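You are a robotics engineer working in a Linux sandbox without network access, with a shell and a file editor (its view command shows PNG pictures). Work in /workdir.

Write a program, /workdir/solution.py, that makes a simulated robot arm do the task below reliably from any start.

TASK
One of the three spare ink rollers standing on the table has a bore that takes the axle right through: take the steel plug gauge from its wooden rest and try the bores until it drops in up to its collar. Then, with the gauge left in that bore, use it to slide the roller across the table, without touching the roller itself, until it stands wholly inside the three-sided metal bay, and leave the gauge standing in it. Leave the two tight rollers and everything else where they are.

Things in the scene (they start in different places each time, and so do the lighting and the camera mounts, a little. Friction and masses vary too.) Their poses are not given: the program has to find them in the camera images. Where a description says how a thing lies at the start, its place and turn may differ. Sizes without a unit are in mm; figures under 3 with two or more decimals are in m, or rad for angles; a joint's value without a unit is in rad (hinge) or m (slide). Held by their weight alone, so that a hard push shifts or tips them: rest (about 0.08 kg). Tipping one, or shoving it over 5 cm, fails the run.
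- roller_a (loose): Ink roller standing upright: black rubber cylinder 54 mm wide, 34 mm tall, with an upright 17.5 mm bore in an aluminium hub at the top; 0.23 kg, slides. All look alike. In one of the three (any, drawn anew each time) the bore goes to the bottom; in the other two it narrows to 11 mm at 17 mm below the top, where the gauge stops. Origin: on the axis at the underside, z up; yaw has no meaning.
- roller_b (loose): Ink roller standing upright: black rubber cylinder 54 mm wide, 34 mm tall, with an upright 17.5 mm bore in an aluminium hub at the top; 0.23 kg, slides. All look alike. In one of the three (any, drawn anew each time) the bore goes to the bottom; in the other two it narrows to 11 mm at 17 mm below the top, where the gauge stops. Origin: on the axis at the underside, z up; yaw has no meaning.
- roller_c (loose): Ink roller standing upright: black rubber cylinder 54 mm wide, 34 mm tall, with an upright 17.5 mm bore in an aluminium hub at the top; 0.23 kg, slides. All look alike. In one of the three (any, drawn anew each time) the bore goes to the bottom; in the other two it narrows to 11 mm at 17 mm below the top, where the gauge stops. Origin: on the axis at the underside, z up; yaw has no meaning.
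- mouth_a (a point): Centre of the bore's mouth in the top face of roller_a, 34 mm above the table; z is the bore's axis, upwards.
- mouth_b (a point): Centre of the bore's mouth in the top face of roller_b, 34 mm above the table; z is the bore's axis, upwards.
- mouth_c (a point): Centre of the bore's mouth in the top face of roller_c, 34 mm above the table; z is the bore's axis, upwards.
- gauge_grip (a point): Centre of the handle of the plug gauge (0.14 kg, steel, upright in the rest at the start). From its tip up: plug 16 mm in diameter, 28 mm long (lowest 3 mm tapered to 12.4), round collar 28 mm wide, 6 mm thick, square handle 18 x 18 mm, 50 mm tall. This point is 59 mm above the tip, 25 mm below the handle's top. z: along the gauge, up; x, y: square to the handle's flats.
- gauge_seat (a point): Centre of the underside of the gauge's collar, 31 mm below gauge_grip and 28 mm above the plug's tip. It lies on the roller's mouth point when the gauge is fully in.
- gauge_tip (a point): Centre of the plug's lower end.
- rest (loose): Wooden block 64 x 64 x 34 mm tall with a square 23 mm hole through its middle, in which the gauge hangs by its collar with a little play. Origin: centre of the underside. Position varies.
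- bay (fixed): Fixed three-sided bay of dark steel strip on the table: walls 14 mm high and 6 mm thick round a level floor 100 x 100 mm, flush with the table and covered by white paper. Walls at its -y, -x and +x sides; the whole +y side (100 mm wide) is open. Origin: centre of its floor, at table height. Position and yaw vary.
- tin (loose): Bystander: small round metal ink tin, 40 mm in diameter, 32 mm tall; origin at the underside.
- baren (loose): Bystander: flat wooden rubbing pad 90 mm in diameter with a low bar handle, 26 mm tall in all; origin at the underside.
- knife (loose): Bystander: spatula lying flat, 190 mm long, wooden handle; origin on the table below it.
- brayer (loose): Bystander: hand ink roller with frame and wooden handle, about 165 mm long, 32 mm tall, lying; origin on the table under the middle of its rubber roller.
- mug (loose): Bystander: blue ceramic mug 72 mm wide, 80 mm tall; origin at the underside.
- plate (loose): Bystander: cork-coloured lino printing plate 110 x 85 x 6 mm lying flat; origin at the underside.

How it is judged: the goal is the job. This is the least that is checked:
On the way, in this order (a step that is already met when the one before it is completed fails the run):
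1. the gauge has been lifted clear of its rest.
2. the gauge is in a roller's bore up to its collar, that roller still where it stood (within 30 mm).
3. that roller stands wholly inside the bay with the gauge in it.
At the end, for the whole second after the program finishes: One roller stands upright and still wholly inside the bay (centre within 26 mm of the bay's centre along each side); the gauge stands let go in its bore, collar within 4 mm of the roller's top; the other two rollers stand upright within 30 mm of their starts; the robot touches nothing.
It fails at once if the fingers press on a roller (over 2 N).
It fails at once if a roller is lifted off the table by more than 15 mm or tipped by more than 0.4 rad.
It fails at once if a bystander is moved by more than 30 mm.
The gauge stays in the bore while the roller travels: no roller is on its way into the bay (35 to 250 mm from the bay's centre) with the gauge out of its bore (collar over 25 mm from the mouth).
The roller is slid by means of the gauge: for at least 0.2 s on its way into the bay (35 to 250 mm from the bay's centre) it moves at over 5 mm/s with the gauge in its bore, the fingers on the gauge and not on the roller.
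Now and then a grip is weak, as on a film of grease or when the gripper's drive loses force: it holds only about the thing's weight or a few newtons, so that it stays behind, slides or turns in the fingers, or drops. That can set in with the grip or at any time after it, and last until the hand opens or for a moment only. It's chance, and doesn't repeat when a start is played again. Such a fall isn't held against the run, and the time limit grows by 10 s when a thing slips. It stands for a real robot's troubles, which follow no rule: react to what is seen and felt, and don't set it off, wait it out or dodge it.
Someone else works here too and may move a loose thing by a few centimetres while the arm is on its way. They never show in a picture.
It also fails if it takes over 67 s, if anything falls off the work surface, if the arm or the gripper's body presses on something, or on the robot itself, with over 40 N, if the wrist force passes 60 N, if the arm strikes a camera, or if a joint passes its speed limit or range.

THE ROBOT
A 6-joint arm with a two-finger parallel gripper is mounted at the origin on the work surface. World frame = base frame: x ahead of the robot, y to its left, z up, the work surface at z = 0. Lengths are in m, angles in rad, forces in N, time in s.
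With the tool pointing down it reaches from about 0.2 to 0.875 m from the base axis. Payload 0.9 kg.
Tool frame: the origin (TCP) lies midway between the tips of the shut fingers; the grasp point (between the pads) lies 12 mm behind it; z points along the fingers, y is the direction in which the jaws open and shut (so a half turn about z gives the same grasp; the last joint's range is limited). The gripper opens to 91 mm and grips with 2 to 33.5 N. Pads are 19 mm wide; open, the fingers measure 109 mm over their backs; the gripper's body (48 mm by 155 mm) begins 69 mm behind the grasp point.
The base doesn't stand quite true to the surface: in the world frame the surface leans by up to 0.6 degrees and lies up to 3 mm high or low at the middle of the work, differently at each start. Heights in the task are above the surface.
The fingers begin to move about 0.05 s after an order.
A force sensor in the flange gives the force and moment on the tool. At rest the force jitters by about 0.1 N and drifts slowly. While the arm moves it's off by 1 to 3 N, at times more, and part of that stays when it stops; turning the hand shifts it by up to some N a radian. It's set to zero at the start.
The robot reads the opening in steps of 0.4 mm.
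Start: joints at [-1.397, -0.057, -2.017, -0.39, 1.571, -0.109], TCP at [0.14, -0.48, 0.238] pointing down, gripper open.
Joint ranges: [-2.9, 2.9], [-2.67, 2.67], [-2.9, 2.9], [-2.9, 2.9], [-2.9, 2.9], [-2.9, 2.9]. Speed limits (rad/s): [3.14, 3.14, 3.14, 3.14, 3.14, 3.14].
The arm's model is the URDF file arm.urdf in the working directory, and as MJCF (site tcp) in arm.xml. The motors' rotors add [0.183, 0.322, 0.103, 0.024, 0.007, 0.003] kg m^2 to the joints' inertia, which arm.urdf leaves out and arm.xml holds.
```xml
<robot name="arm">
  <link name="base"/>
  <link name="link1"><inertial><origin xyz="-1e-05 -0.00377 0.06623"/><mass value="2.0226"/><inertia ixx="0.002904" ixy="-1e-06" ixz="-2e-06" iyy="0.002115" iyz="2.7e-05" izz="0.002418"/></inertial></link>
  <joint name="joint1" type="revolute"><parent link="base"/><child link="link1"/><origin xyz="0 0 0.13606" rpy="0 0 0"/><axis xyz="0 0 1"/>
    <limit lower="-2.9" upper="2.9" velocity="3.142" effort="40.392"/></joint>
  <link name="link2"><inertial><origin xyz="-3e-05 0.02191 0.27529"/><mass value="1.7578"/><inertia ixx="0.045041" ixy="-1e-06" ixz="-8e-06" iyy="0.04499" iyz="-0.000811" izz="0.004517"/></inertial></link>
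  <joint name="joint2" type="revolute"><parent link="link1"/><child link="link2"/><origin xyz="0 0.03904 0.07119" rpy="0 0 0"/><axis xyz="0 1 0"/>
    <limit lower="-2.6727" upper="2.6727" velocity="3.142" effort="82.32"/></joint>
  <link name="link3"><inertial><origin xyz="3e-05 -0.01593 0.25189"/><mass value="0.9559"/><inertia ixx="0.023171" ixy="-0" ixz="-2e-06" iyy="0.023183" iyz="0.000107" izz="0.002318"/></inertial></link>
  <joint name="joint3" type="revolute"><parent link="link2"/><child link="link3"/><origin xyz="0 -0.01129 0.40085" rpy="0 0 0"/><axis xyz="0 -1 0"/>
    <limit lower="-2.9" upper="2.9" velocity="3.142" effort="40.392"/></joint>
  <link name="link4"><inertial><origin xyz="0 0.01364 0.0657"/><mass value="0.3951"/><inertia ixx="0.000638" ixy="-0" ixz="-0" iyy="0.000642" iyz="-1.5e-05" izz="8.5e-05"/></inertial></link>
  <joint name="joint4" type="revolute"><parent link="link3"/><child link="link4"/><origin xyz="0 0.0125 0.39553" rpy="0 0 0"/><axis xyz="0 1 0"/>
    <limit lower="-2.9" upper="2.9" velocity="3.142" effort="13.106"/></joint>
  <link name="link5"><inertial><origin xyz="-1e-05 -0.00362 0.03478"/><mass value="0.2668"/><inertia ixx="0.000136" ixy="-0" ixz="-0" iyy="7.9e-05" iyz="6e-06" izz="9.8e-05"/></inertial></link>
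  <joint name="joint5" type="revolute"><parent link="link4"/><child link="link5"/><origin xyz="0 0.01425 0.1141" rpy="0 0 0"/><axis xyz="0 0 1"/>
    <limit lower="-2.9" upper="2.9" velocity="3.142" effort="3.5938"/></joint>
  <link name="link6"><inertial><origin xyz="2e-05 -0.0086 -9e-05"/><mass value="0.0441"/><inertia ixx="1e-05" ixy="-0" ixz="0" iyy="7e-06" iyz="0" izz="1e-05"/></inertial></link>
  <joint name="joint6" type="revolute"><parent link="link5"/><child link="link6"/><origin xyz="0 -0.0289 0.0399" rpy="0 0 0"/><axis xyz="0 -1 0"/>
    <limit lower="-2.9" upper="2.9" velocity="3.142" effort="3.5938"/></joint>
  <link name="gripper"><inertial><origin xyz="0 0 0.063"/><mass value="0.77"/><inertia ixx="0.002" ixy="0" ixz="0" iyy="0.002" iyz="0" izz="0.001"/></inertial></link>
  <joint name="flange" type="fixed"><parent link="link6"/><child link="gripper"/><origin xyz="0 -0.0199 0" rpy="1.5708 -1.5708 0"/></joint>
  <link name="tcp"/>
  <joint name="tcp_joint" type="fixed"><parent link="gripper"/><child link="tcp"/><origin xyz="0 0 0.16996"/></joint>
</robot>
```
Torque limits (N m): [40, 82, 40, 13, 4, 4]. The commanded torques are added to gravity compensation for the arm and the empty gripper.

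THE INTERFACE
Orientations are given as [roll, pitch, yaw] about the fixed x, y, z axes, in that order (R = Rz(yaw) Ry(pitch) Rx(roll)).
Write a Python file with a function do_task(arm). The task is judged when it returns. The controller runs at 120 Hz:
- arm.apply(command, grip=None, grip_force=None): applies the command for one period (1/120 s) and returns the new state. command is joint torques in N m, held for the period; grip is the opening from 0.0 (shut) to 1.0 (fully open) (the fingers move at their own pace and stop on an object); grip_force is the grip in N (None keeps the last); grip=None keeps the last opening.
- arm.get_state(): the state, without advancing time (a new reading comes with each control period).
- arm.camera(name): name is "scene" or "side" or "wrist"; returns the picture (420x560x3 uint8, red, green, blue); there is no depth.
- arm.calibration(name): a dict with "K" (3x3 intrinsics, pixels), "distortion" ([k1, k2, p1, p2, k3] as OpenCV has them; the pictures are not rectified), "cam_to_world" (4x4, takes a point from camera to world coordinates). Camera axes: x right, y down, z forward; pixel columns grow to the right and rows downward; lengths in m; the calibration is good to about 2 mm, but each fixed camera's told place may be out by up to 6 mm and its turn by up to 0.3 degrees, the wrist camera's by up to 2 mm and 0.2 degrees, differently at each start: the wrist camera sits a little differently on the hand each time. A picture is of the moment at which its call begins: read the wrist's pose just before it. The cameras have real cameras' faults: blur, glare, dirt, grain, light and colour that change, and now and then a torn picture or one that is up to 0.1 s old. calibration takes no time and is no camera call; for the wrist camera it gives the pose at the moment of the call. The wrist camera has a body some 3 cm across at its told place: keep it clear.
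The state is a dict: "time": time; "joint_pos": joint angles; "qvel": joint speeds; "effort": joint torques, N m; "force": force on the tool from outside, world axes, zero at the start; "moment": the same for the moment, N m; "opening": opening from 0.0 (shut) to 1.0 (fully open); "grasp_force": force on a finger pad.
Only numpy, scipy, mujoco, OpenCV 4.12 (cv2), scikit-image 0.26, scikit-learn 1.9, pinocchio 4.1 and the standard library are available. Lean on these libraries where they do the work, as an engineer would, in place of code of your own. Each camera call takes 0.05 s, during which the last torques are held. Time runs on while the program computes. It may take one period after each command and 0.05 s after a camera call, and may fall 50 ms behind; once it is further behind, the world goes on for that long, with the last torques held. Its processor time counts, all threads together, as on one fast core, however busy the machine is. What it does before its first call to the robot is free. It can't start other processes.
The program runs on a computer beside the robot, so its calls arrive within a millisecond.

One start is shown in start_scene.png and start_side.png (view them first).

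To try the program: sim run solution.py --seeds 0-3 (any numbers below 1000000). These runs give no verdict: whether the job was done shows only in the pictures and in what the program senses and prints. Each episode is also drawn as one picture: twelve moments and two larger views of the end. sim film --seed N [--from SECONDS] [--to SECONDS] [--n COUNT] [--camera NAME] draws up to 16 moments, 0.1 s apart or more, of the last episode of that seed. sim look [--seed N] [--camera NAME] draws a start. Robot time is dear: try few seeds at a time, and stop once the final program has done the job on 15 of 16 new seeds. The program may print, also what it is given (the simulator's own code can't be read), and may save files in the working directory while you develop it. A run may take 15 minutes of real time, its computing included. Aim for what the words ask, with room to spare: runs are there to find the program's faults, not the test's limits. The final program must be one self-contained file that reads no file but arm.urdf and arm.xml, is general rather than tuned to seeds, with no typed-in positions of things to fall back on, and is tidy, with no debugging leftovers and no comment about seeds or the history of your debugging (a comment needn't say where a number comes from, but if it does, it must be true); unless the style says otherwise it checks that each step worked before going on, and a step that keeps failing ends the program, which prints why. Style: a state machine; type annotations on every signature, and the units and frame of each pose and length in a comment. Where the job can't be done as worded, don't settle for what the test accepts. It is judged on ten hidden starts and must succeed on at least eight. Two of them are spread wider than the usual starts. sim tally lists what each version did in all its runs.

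```bash
cd /workdir; ls -la; cat arm.xml; sim --help; nproc
```

View /workdir/start_scene.png

View /workdir/start_side.png

```text
total 632
drwxr-xr-x  3 agent agent   4096 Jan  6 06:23 .
drwxr-xr-x 23 root  root    4096 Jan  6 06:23 ..
-rw-r--r--  1 agent agent   3027 Jan  1  1970 arm.urdf
-rw-r--r--  1 agent agent   2070 Jan  1  1970 arm.xml
drwxr-xr-x  2 agent agent   4096 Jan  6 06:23 pics
-rw-r--r--  1 agent agent 238757 Jan  1  1970 start_scene.png
-rw-r--r--  1 agent agent 383561 Jan  1  1970 start_side.png
<mujoco model="arm">
  <compiler angle="radian" eulerseq="XYZ"/>
  <worldbody>
    <body name="link1" pos="0 0 0.13606" euler="0 0 0">
      <joint name="joint1" axis="0 0 1" range="-2.9 2.9" armature="0.183"/>
      <inertial pos="-1e-05 -0.00377 0.06623" mass="2.0226" fullinertia="0.002904 0.002115 0.002418 -1e-06 -2e-06 2.7e-05"/>
      <body name="link2" pos="0 0.03904 0.07119" euler="0 0 0">
        <joint name="joint2" axis="0 1 0" range="-2.6727 2.6727" armature="0.322"/>
        <inertial pos="-3e-05 0.02191 0.27529" mass="1.7578" fullinertia="0.045041 0.04499 0.004517 -1e-06 -8e-06 -0.000811"/>
        <body name="link3" pos="0 -0.01129 0.40085" euler="0 0 0">
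          <joint name="joint3" axis="0 -1 0" range="-2.9 2.9" armature="0.103"/>
          <inertial pos="3e-05 -0.01593 0.25189" mass="0.9559" fullinertia="0.023171 0.023183 0.002318 -0 -2e-06 0.000107"/>
          <body name="link4" pos="0 0.0125 0.39553" euler="0 0 0">
            <joint name="joint4" axis="0 1 0" range="-2.9 2.9" armature="0.0243"/>
            <inertial pos="0 0.01364 0.0657" mass="0.3951" fullinertia="0.000638 0.000642 8.5e-05 -0 -0 -1.5e-05"/>
            <body name="link5" pos="0 0.01425 0.1141" euler="0 0 0">
              <joint name="joint5" axis="0 0 1" range="-2.9 2.9" armature="0.00705"/>
              <inertial pos="-1e-05 -0.00362 0.03478" mass="0.2668" fullinertia="0.000136 7.9e-05 9.8e-05 -0 -0 6e-06"/>
              <body name="link6" pos="0 -0.0289 0.0399" euler="0 0 0">
                <joint name="joint6" axis="0 -1 0" range="-2.9 2.9" armature="0.00328"/>
                <inertial pos="2e-05 -0.0086 -9e-05" mass="0.0441" fullinertia="1e-05 7e-06 1e-05 -0 0 0"/>
                <body name="gripper" pos="0 -0.0199 0" euler="1.5708 -1.5708 0">
                  <inertial pos="0 0 0.063" mass="0.77" diaginertia="0.002 0.002 0.001"/>
                  <site name="tcp" pos="0 0 0.16996"/>
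                </body>
              </body>
            </body>
          </body>
        </body>
      </body>
    </body>
  </worldbody>
</mujoco>usage: sim [-h] {run,look,film,tally} ...

positional arguments:
  {run,look,film,tally}

options:
  -h, --help            show this help message and exit
4
```

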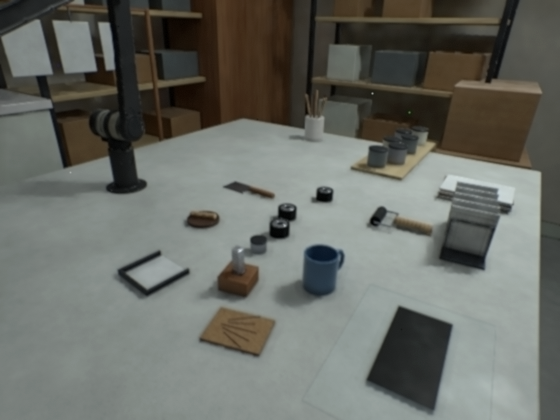

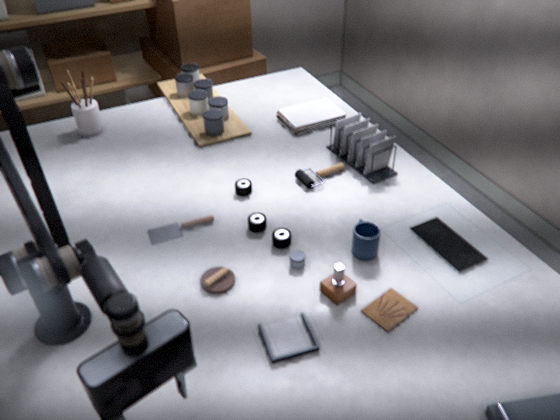

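```bash
cd /workdir; for c in run look film tally; do sim $c --help; done; ls pics; for s in 1 2 3 4 5 6; do sim look --seed $s; done; sim look --seed 1 --camera wrist; ls pics; python -c "import matplotlib, PIL; print('ok')"
```

```text
usage: sim run [-h] [--seeds SEEDS] [--film] program

positional arguments:
  program

options:
  -h, --help     show this help message and exit
  --seeds SEEDS
  --film
usage: sim look [-h] [--seed SEED] [--camera CAMERA]

options:
  -h, --help       show this help message and exit
  --seed SEED
  --camera CAMERA
usage: sim film [-h] [--seed SEED] [--from START] [--to STOP] [--n N]
                [--camera CAMERA]

options:
  -h, --help       show this help message and exit
  --seed SEED
  --from START
  --to STOP
  --n N
  --camera CAMERA
usage: sim tally [-h] [program]

positional arguments:
  program

options:
  -h, --help  show this help message and exit
picture: /workdir/pics/look_1.png
picture: /workdir/pics/look_2.png
picture: /workdir/pics/look_3.png
picture: /workdir/pics/look_4.png
picture: /workdir/pics/look_5.png
picture: /workdir/pics/look_6.png
picture: /workdir/pics/look_7.png
look_1.png
look_2.png
look_3.png
look_4.png
look_5.png
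look_6.png
look_7.png
Traceback (most recent call last):
  File "<string>", line 1, in <module>
    import matplotlib, PIL; print('ok')
    ^^^^^^^^^^^^^^^^^^^^^^
ModuleNotFoundError: No module named 'matplotlib'
```

```bash
cd /workdir; python -c "
import cv2,numpy as np
ims=[cv2.imread(f'pics/look_{i}.png') for i in range(1,8)]
print([i.shape for i in ims])
cv2.imwrite('m.png',np.vstack([np.hstack(ims[0:3]),np.hstack(ims[3:6])]))"
```

View /workdir/m.png

View /workdir/pics/look_7.png

```text
[(420, 560, 3), (420, 560, 3), (420, 560, 3), (420, 560, 3), (420, 560, 3), (420, 560, 3), (420, 560, 3)]
```

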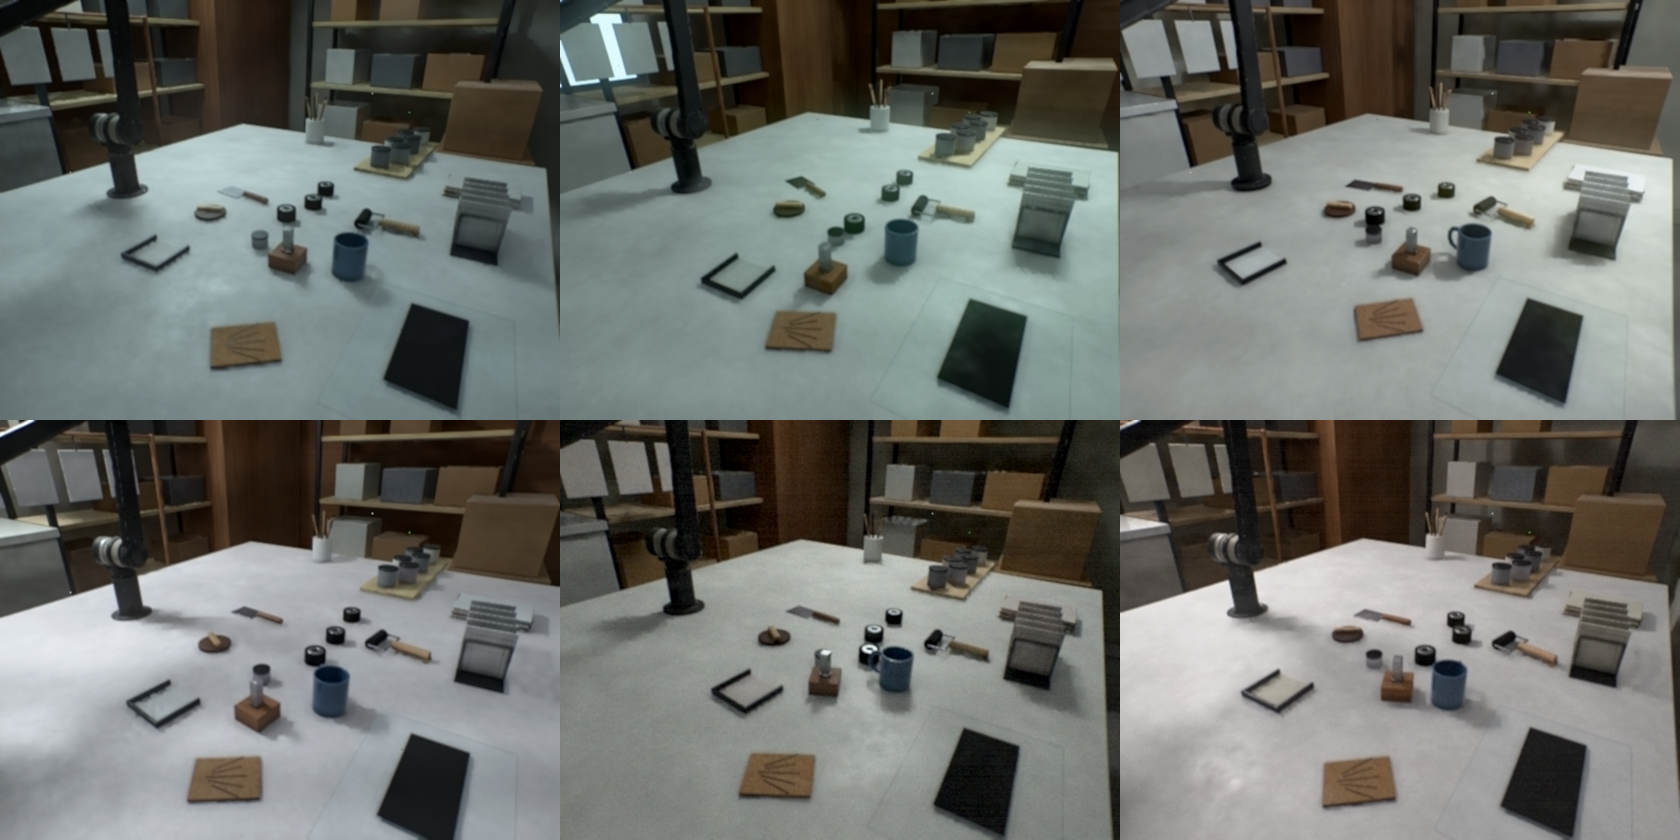

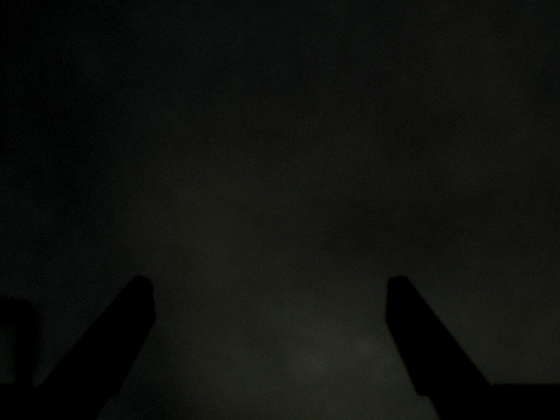

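```bash
cd /workdir; mkdir -p dev data; cat > dev/p0.py <<'E'
import numpy as np, mujoco
np.set_printoptions(precision=4,suppress=True,linewidth=150)
def do_task(arm):
    s=arm.get_state(); print(s)
    m=mujoco.MjModel.from_xml_path('arm.xml'); d=mujoco.MjData(m)
    d.qpos[:]=s['joint_pos']; mujoco.mj_forward(m,d)
    T=np.eye(4); T[:3,:3]=d.site_xmat[0].reshape(3,3); T[:3,3]=d.site_xpos[0]; print(T)
    for n in ['scene','side','wrist']:
        c=arm.calibration(n); print(n,c)
    print(np.linalg.inv(T)@np.array(c['cam_to_world']))
E
sim run dev/p0.py --seeds 1
```

```text
seed 1: ran (1.3 s)
  peaks (forces smoothed over 0.04 s; joint_speed as a share of its limit): {'wrist_N': 0.38, 'joint_speed': 0.0}
  printed:
    {'time': 0.0, 'joint_pos': array([-1.3985, -0.0549, -2.02  , -0.3869,  1.5677, -0.1091]), 'qvel': array([-0.0005,  0.0006, -0.0025, -0.0001,  0.0031,  0.0024]), 'effort': array([ 0.1336, -8.3356,  9.4271, -2.0187,  0.0907,  0.0544]), 'force': array([0., 0., 0.]), 'moment': array([0.0092, 0.0062, 0.0035]), 'grasp_force': 0.0, 'opening': 0.9981574906777804}
    [[ 0.2777 -0.9607 -0.0043  0.138 ]
     [-0.9606 -0.2777  0.0067 -0.479 ]
     [-0.0076  0.0023 -1.      0.2357]
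     [ 0.      0.      0.      1.    ]]
    scene {'K': array([[373.1233,   0.    , 279.5   ],
           [  0.    , 373.1233, 209.5   ],
           [  0.    ,   0.    ,   1.    ]]), 'distortion': array([-0.05,  0.06,  0.  ,  0.  ,  0.  ]), 'cam_to_world': array([[ 0.8456,  0.221 , -0.4859,  1.0253],
           [ 0.5338, -0.3485,  0.7705, -0.6909],
           [ 0.0009, -0.9109, -0.4126,  0.4473],
           [ 0.    ,  0.    ,  0.    ,  1.    ]])}
    side {'K': array([[529.8125,   0.    , 276.0875],
           [  0.    , 529.8125, 217.1125],
           [  0.    ,   0.    ,   1.    ]]), 'distortion': array([0.0188, 0.    , 0.    , 0.    , 0.    ]), 'cam_to_world': array([[ 0.9095, -0.2895,  0.2982,  0.1578],
           [-0.4146, -0.5826,  0.6991, -0.9589],
           [-0.0287, -0.7595, -0.6499,  0.9812],
           [ 0.    ,  0.    ,  0.    ,  1.    ]])}
    wrist {'K': array([[427.1167,   0.    , 279.8033],
           [  0.    , 427.1167, 213.1633],
           [  0.    ,   0.    ,   1.    ]]), 'distortion': array([0., 0., 0., 0., 0.]), 'cam_to_world': array([[-0.9608, -0.2638, -0.0853,  0.1578],
           [-0.2773,  0.9156,  0.2913, -0.5597],
           [ 0.0013,  0.3035, -0.9528,  0.3846],
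           [ 0.    ,  0.    ,  0.    ,  1.    ]])}
    [[-0.0004 -0.9551 -0.2962  0.0819]
     [ 1.     -0.0001 -0.0011  0.0037]
     [ 0.001  -0.2962  0.9551 -0.1495]
     [ 0.      0.      0.      1.    ]]
1 run
```

```bash
cd /workdir; cat > dev/p1.py <<'E'
import numpy as np, mujoco, cv2, pickle, time, os
from scipy.spatial.transform import Rotation as Rot
np.set_printoptions(precision=4,suppress=True,linewidth=150)
DT=1/120
m=mujoco.MjModel.from_xml_path('arm.xml'); d=mujoco.MjData(m)
def fk(q):
    d.qpos[:]=q; mujoco.mj_kinematics(m,d); mujoco.mj_comPos(m,d)
    J=np.zeros((6,6)); mujoco.mj_jacSite(m,d,J[:3],J[3:],0)
    return d.site_xpos[0].copy(), d.site_xmat[0].reshape(3,3).copy(), J
def ik(p,R,q):
    q=q.copy()
    for i in range(30):
        a,b,J=fk(q); e=np.r_[p-a,Rot.from_matrix(R@b.T).as_rotvec()]
        if abs(e).max()<1e-7: break
        dq=np.linalg.solve(J,e); q+=dq*min(1,0.4/abs(dq).max())
    return q
def down(yaw): return Rot.from_euler('xyz',[np.pi,0,yaw]).as_matrix()
def do_task(arm):
    S={'s':arm.get_state()}; log=[]; pics=[]
    qd=S['s']['joint_pos'].copy(); I=np.zeros(6); m.opt.gravity[:]=0
    def step(q,v,a):
        s=S['s']; d.qpos[:]=s['joint_pos']; d.qvel[:]=v; mujoco.mj_forward(m,d)
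        M=np.zeros((6,6)); mujoco.mj_fullM(m,d,M) if mujoco.mj_version()>=3010000 else mujoco.mj_fullM(m,M,d.qM)
        e=q-s['joint_pos']; w=25
        I[:]+=M@e*w*w*5*DT
        tau=M@(a+w*w*e+2*w*0.9*(v-s['qvel']))+d.qfrc_bias+I
        S['s']=arm.apply(tau); n=S['s']
        log.append(np.r_[s['time'],q,v,a,s['joint_pos'],s['qvel'],tau,n['effort'],n['force'],n['moment']])
    def move(q1,T):
        q0=qd.copy(); n=int(T/DT)
        for i in range(1,n+1):
            u=i/n; step(q0+(q1-q0)*(10*u**3-15*u**4+6*u**5),(q1-q0)*30*u*u*(1-u)**2/T,(q1-q0)*60*u*(1-u)*(1-2*u)/T/T)
        qd[:]=q1
        for i in range(40): step(qd,np.zeros(6),np.zeros(6))
    def snap(n):
        c=arm.calibration(n); s=arm.get_state(); im=arm.camera(n); pics.append((n,c,s,im)); S['s']=arm.get_state()
        for i in range(10): step(qd,np.zeros(6),np.zeros(6))
    for n in ['scene','side','wrist','scene','side','wrist']: snap(n)
    for p,yaw,T in [((.42,-.25,.30),0,1.5),((.5,-.1,.35),0,1),((.5,.1,.3),0,1),((.5,0,.15),0,1),((.55,-.2,.15),0,1),((.35,-.25,.15),0,1)]:
        move(ik(np.array(p),down(yaw),qd),T); snap('wrist'); snap('wrist')
        print(S['s']['time'],fk(S['s']['joint_pos'])[0]-p,S['s']['force'])
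    pickle.dump((np.array(log),pics),open(f'data/p1_{len(os.listdir("data"))}_{os.getpid()}.pk','wb'))
E
python -c "import mujoco; print(mujoco.__version__, mujoco.mj_version(), mujoco.mj_fullM.__doc__)"; sim run dev/p1.py --seeds 1-2; ls data
```

```text
3.10.0 3010000 mj_fullM(m: mujoco._structs.MjModel, d: mujoco._structs.MjData, dst: typing.Annotated[numpy.typing.NDArray[numpy.float64], "[m, n]", "flags.writeable", "flags.c_contiguous"]) -> None

Convert sparse inertia matrix into full (i.e. dense) matrix.

seed 1: ran (12.2 s)
  peaks (forces smoothed over 0.04 s; joint_speed as a share of its limit): {'wrist_N': 1.58, 'joint_speed': 0.3}
  printed:
    2.9 [-0.0002  0.0002  0.    ] [ 0.9     4.0713 -0.5403]
    4.5 [-0.0005 -0.0002 -0.0001] [1.1287 3.9165 0.0152]
    6.1 [ 0.0006 -0.0002  0.0001] [1.0027 3.792  0.1863]
    7.7 [0.0013 0.0001 0.0003] [ 1.4584  3.7438 -0.0294]
    9.3 [-0.0001  0.0001 -0.0001] [1.3661 4.5098 0.0205]
    10.9 [0.0002 0.0001 0.0002] [1.8112 4.037  0.0745]
seed 2: ran (12.2 s)
  peaks (forces smoothed over 0.04 s; joint_speed as a share of its limit): {'wrist_N': 1.26, 'joint_speed': 0.3}
  printed:
    2.9 [-0.0005 -0.0002 -0.    ] [-0.7333  1.2085 -0.4822]
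    4.5 [-0.0006 -0.0002 -0.0001] [-0.1746  1.6841  0.2262]
    6.1 [ 0.0006 -0.0002  0.0001] [-0.248   1.3191 -0.2072]
    7.7 [0.0015 0.0008 0.0003] [-0.2577  1.7925 -0.5307]
    9.3 [ 0.0003  0.0008 -0.0001] [-0.0479  0.9316 -0.5697]
    10.9 [0.0007 0.0005 0.0002] [-0.0479  1.1108  0.0714]
seed 1 drawn, picture: /workdir/pics/film_3_1.png
seed 2 drawn, picture: /workdir/pics/film_3_2.png
2 run
p1_0_1387.pk
p1_1_1388.pk
```

```bash
cd /workdir; cat > dev/v1.py <<'E'
import pickle,cv2,numpy as np,glob
np.set_printoptions(precision=4,suppress=True,linewidth=150)
for k,f in enumerate(sorted(glob.glob('data/p1*'))):
    log,pics=pickle.load(open(f,'rb'))
    ims=[p[3][...,::-1] for p in pics[7::2]]
    cv2.imwrite(f'm{k}.png',np.vstack([np.hstack(ims[:3]),np.hstack(ims[3:])]))
    print([round(p[3].mean()) for p in pics])
    t=log[:,0];q=log[:,1:7];v=log[:,7:13];a=log[:,13:19];qq=log[:,19:25];vv=log[:,25:31];tau=log[:,31:37]
    print('err',abs(q-qq).max(0)); print('noise',qq[:10].std(0),vv[:10].std(0))
    import mujoco
    m=mujoco.MjModel.from_xml_path('arm.xml'); d=mujoco.MjData(m); m.opt.gravity[:]=0
    R=[]
    for i in range(len(t)):
        d.qpos[:]=q[i];d.qvel[:]=v[i];d.qacc[:]=a[i];mujoco.mj_inverse(m,d);R.append(tau[i]-d.qfrc_inverse)
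    R=np.array(R)
    for j in range(6):
        ok=abs(vv[:,j])>0.04
        A=np.c_[np.sign(vv[ok,j]),vv[ok,j],np.ones(ok.sum())]
        if ok.sum()>10:
            x=np.linalg.lstsq(A,R[ok,j],rcond=None)[0]; print(j,x,(A@x-R[ok,j]).std())
E
python dev/v1.py
```

View /workdir/m0.png

View /workdir/m1.png

```text
[107, 97, 125, 107, 97, 121, 115, 114, 116, 119, 121, 121, 119, 125, 114, 114, 113, 113]
err [0.0033 0.0069 0.0089 0.0239 0.0111 0.0568]
noise [0. 0. 0. 0. 0. 0.] [0.0015 0.0018 0.0014 0.0013 0.0015 0.0012]
0 [0.7124 0.7872 0.0255] 0.2816823507922778
1 [1.6699 1.5796 0.0223] 0.26127379186110145
2 [ 1.0945  0.6959 -0.0156] 0.11531463035330979
3 [ 0.3263  0.7158 -0.0037] 0.031076782773205556
4 [ 0.1591 -2.1146  0.0004] 0.052125625845216274
5 [0.0558 0.3184 0.    ] 0.0069743790127750225
[98, 110, 15, 98, 110, 15, 19, 19, 20, 20, 23, 20, 19, 17, 19, 17, 22, 22]
err [0.0026 0.007  0.0089 0.0239 0.0105 0.057 ]
noise [0. 0. 0. 0. 0. 0.] [0.0012 0.0017 0.0012 0.0016 0.0014 0.0015]
0 [0.7161 0.7819 0.0204] 0.2912531718052613
1 [1.6704 1.5693 0.0163] 0.2612970085546114
2 [ 1.0976  0.6922 -0.0161] 0.11301332037449828
3 [ 0.3261  0.7177 -0.0032] 0.030548569990869065
4 [ 0.2153 -3.45    0.0008] 0.051671531226586166
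5 [0.056  0.3182 0.    ] 0.006918664808362228
```

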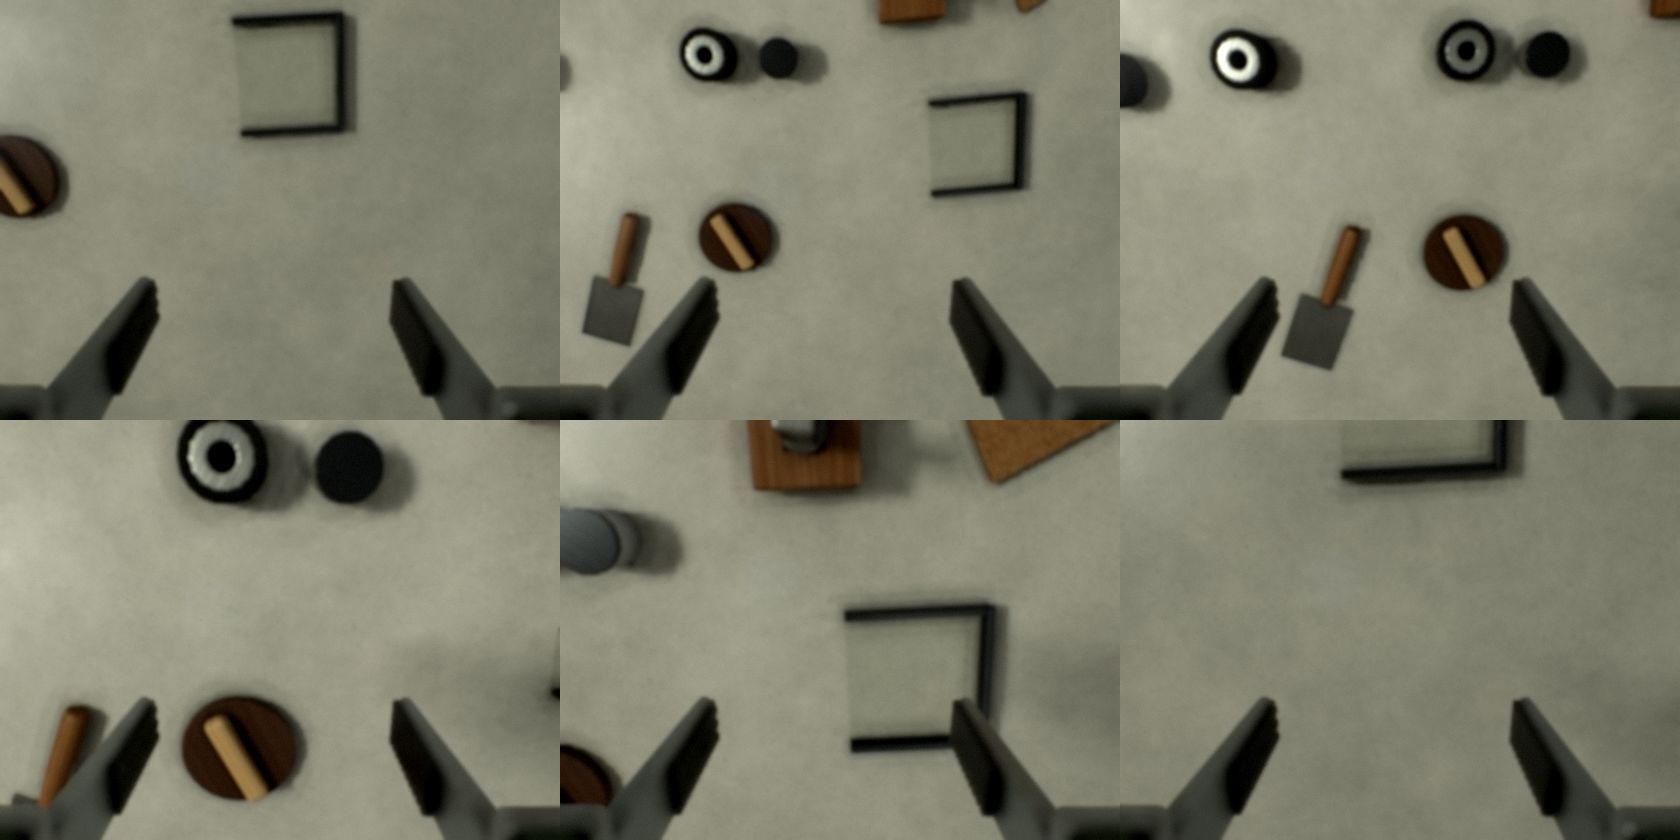

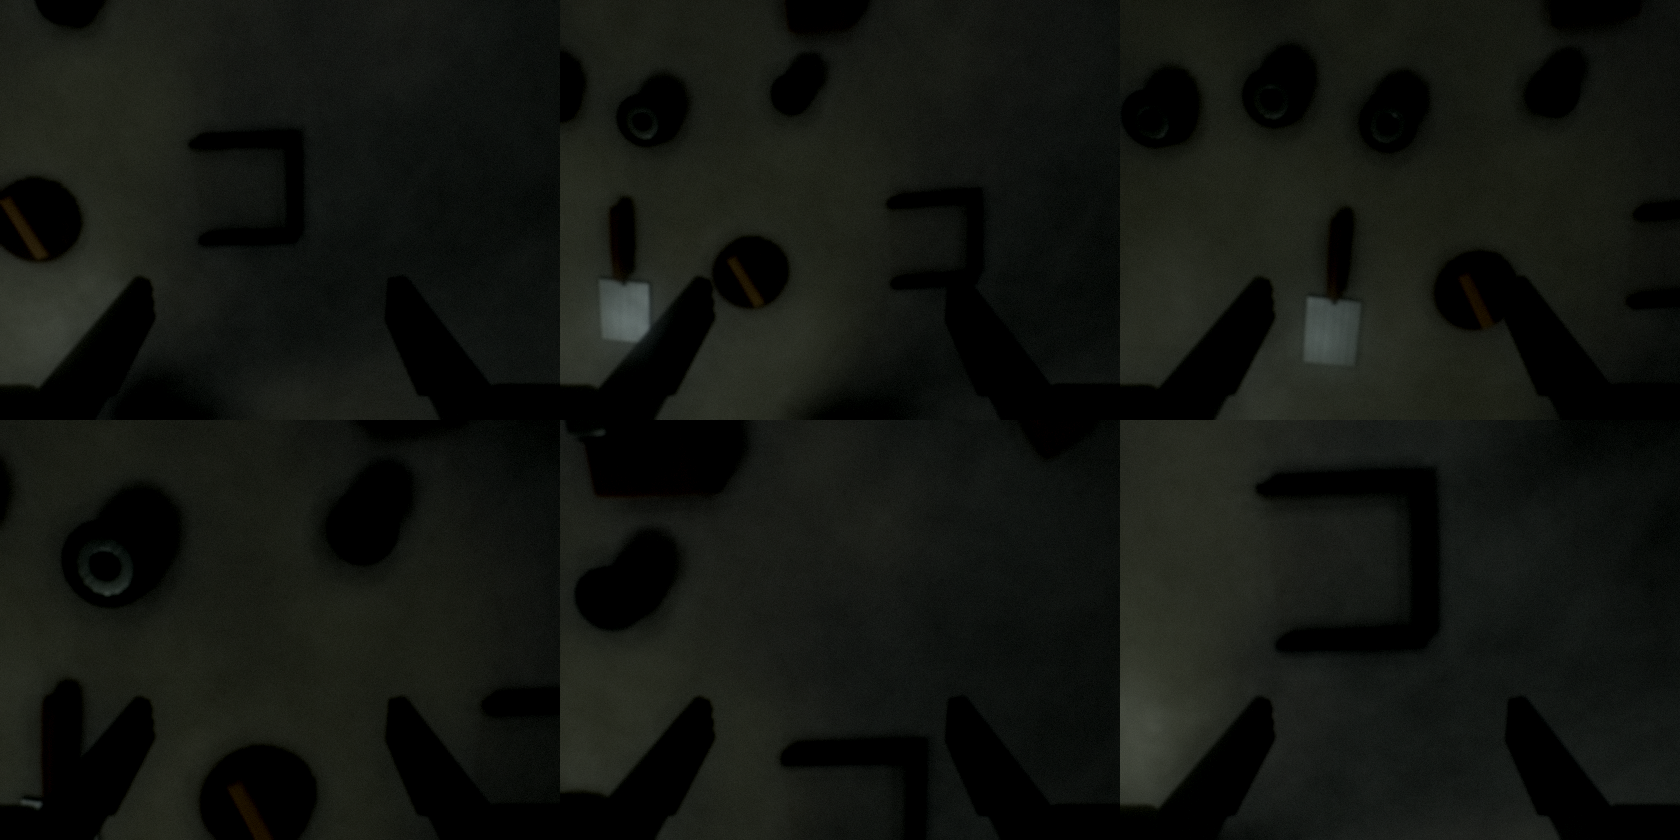

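```bash
cd /workdir; for s in $(seq 2 21); do sim look --seed $s --camera wrist; done > /tmp/l.txt; python -c "
import cv2,numpy as np
fs=[l.split()[-1] for l in open('/tmp/l.txt')]
ims=[cv2.resize(cv2.imread(f),(336,252)) for f in fs]
print([int(i.mean()) for i in ims])
cv2.imwrite('m.png',np.vstack([np.hstack(ims[i:i+5]) for i in range(0,20,5)]))
a=cv2.imread('m1.png'); cv2.imwrite('m1g.png',(255*np.clip(a/80.,0,1)**0.6).astype(np.uint8)); print(a[560:570,40:190:6,1])
"
```

View /workdir/m.png

View /workdir/m1g.png

View /workdir/pics/film_3_1.png

```text
[115, 56, 120, 14, 134, 69, 102, 116, 148, 139, 13, 113, 99, 137, 117, 32, 23, 30, 14, 10]
[[29 27 25 20  0  0  4 15 14  0  0  0  0  0 20 14  0  0  0  0  0  0  4 16
  15]
 [27 29 23 20  0  0  3 16 12  0  0  0  0  0 19 14  0  0  0  0  0  0  7 18
  19]
 [25 27 20 18  0  0  5 16 11  0  0  0  0  0 20 16  0  0  0  0  0  0  4 15
  19]
 [31 23 25 22  0  0  0 12 11  0  0  0  0  0 18 16  0  0  0  0  0  0  1 18
  22]
 [26 26 25 25  0  0  0 18 12  0  0  0  0  0 19 18  0  0  0  0  0  0  7 18
  22]
 [27 27 27 23  0  0  0 16 14  0  0  0  0  0 19 16  0  0  0  0  0  0 11 20
  20]
 [26 27 23 22  0  0  0 18 11  0  0  0  0  0 20 18  0  0  0  0  0  0  8 15
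  20]
 [27 29 27 22  0  0  0 19 14  0  0  0  0  0 23 19  0  0  0  0  0  0 12 16
  20]
 [30 26 26 22  0  0  0 19 16  0  0  0  0  0 20 18  0  0  0  0  0  0 11 16
  23]
 [26 29 25 22  0  0  0 25 18  0  0  0  0  0 23 22  0  0  0  0  0  5 14 15
  23]]
```

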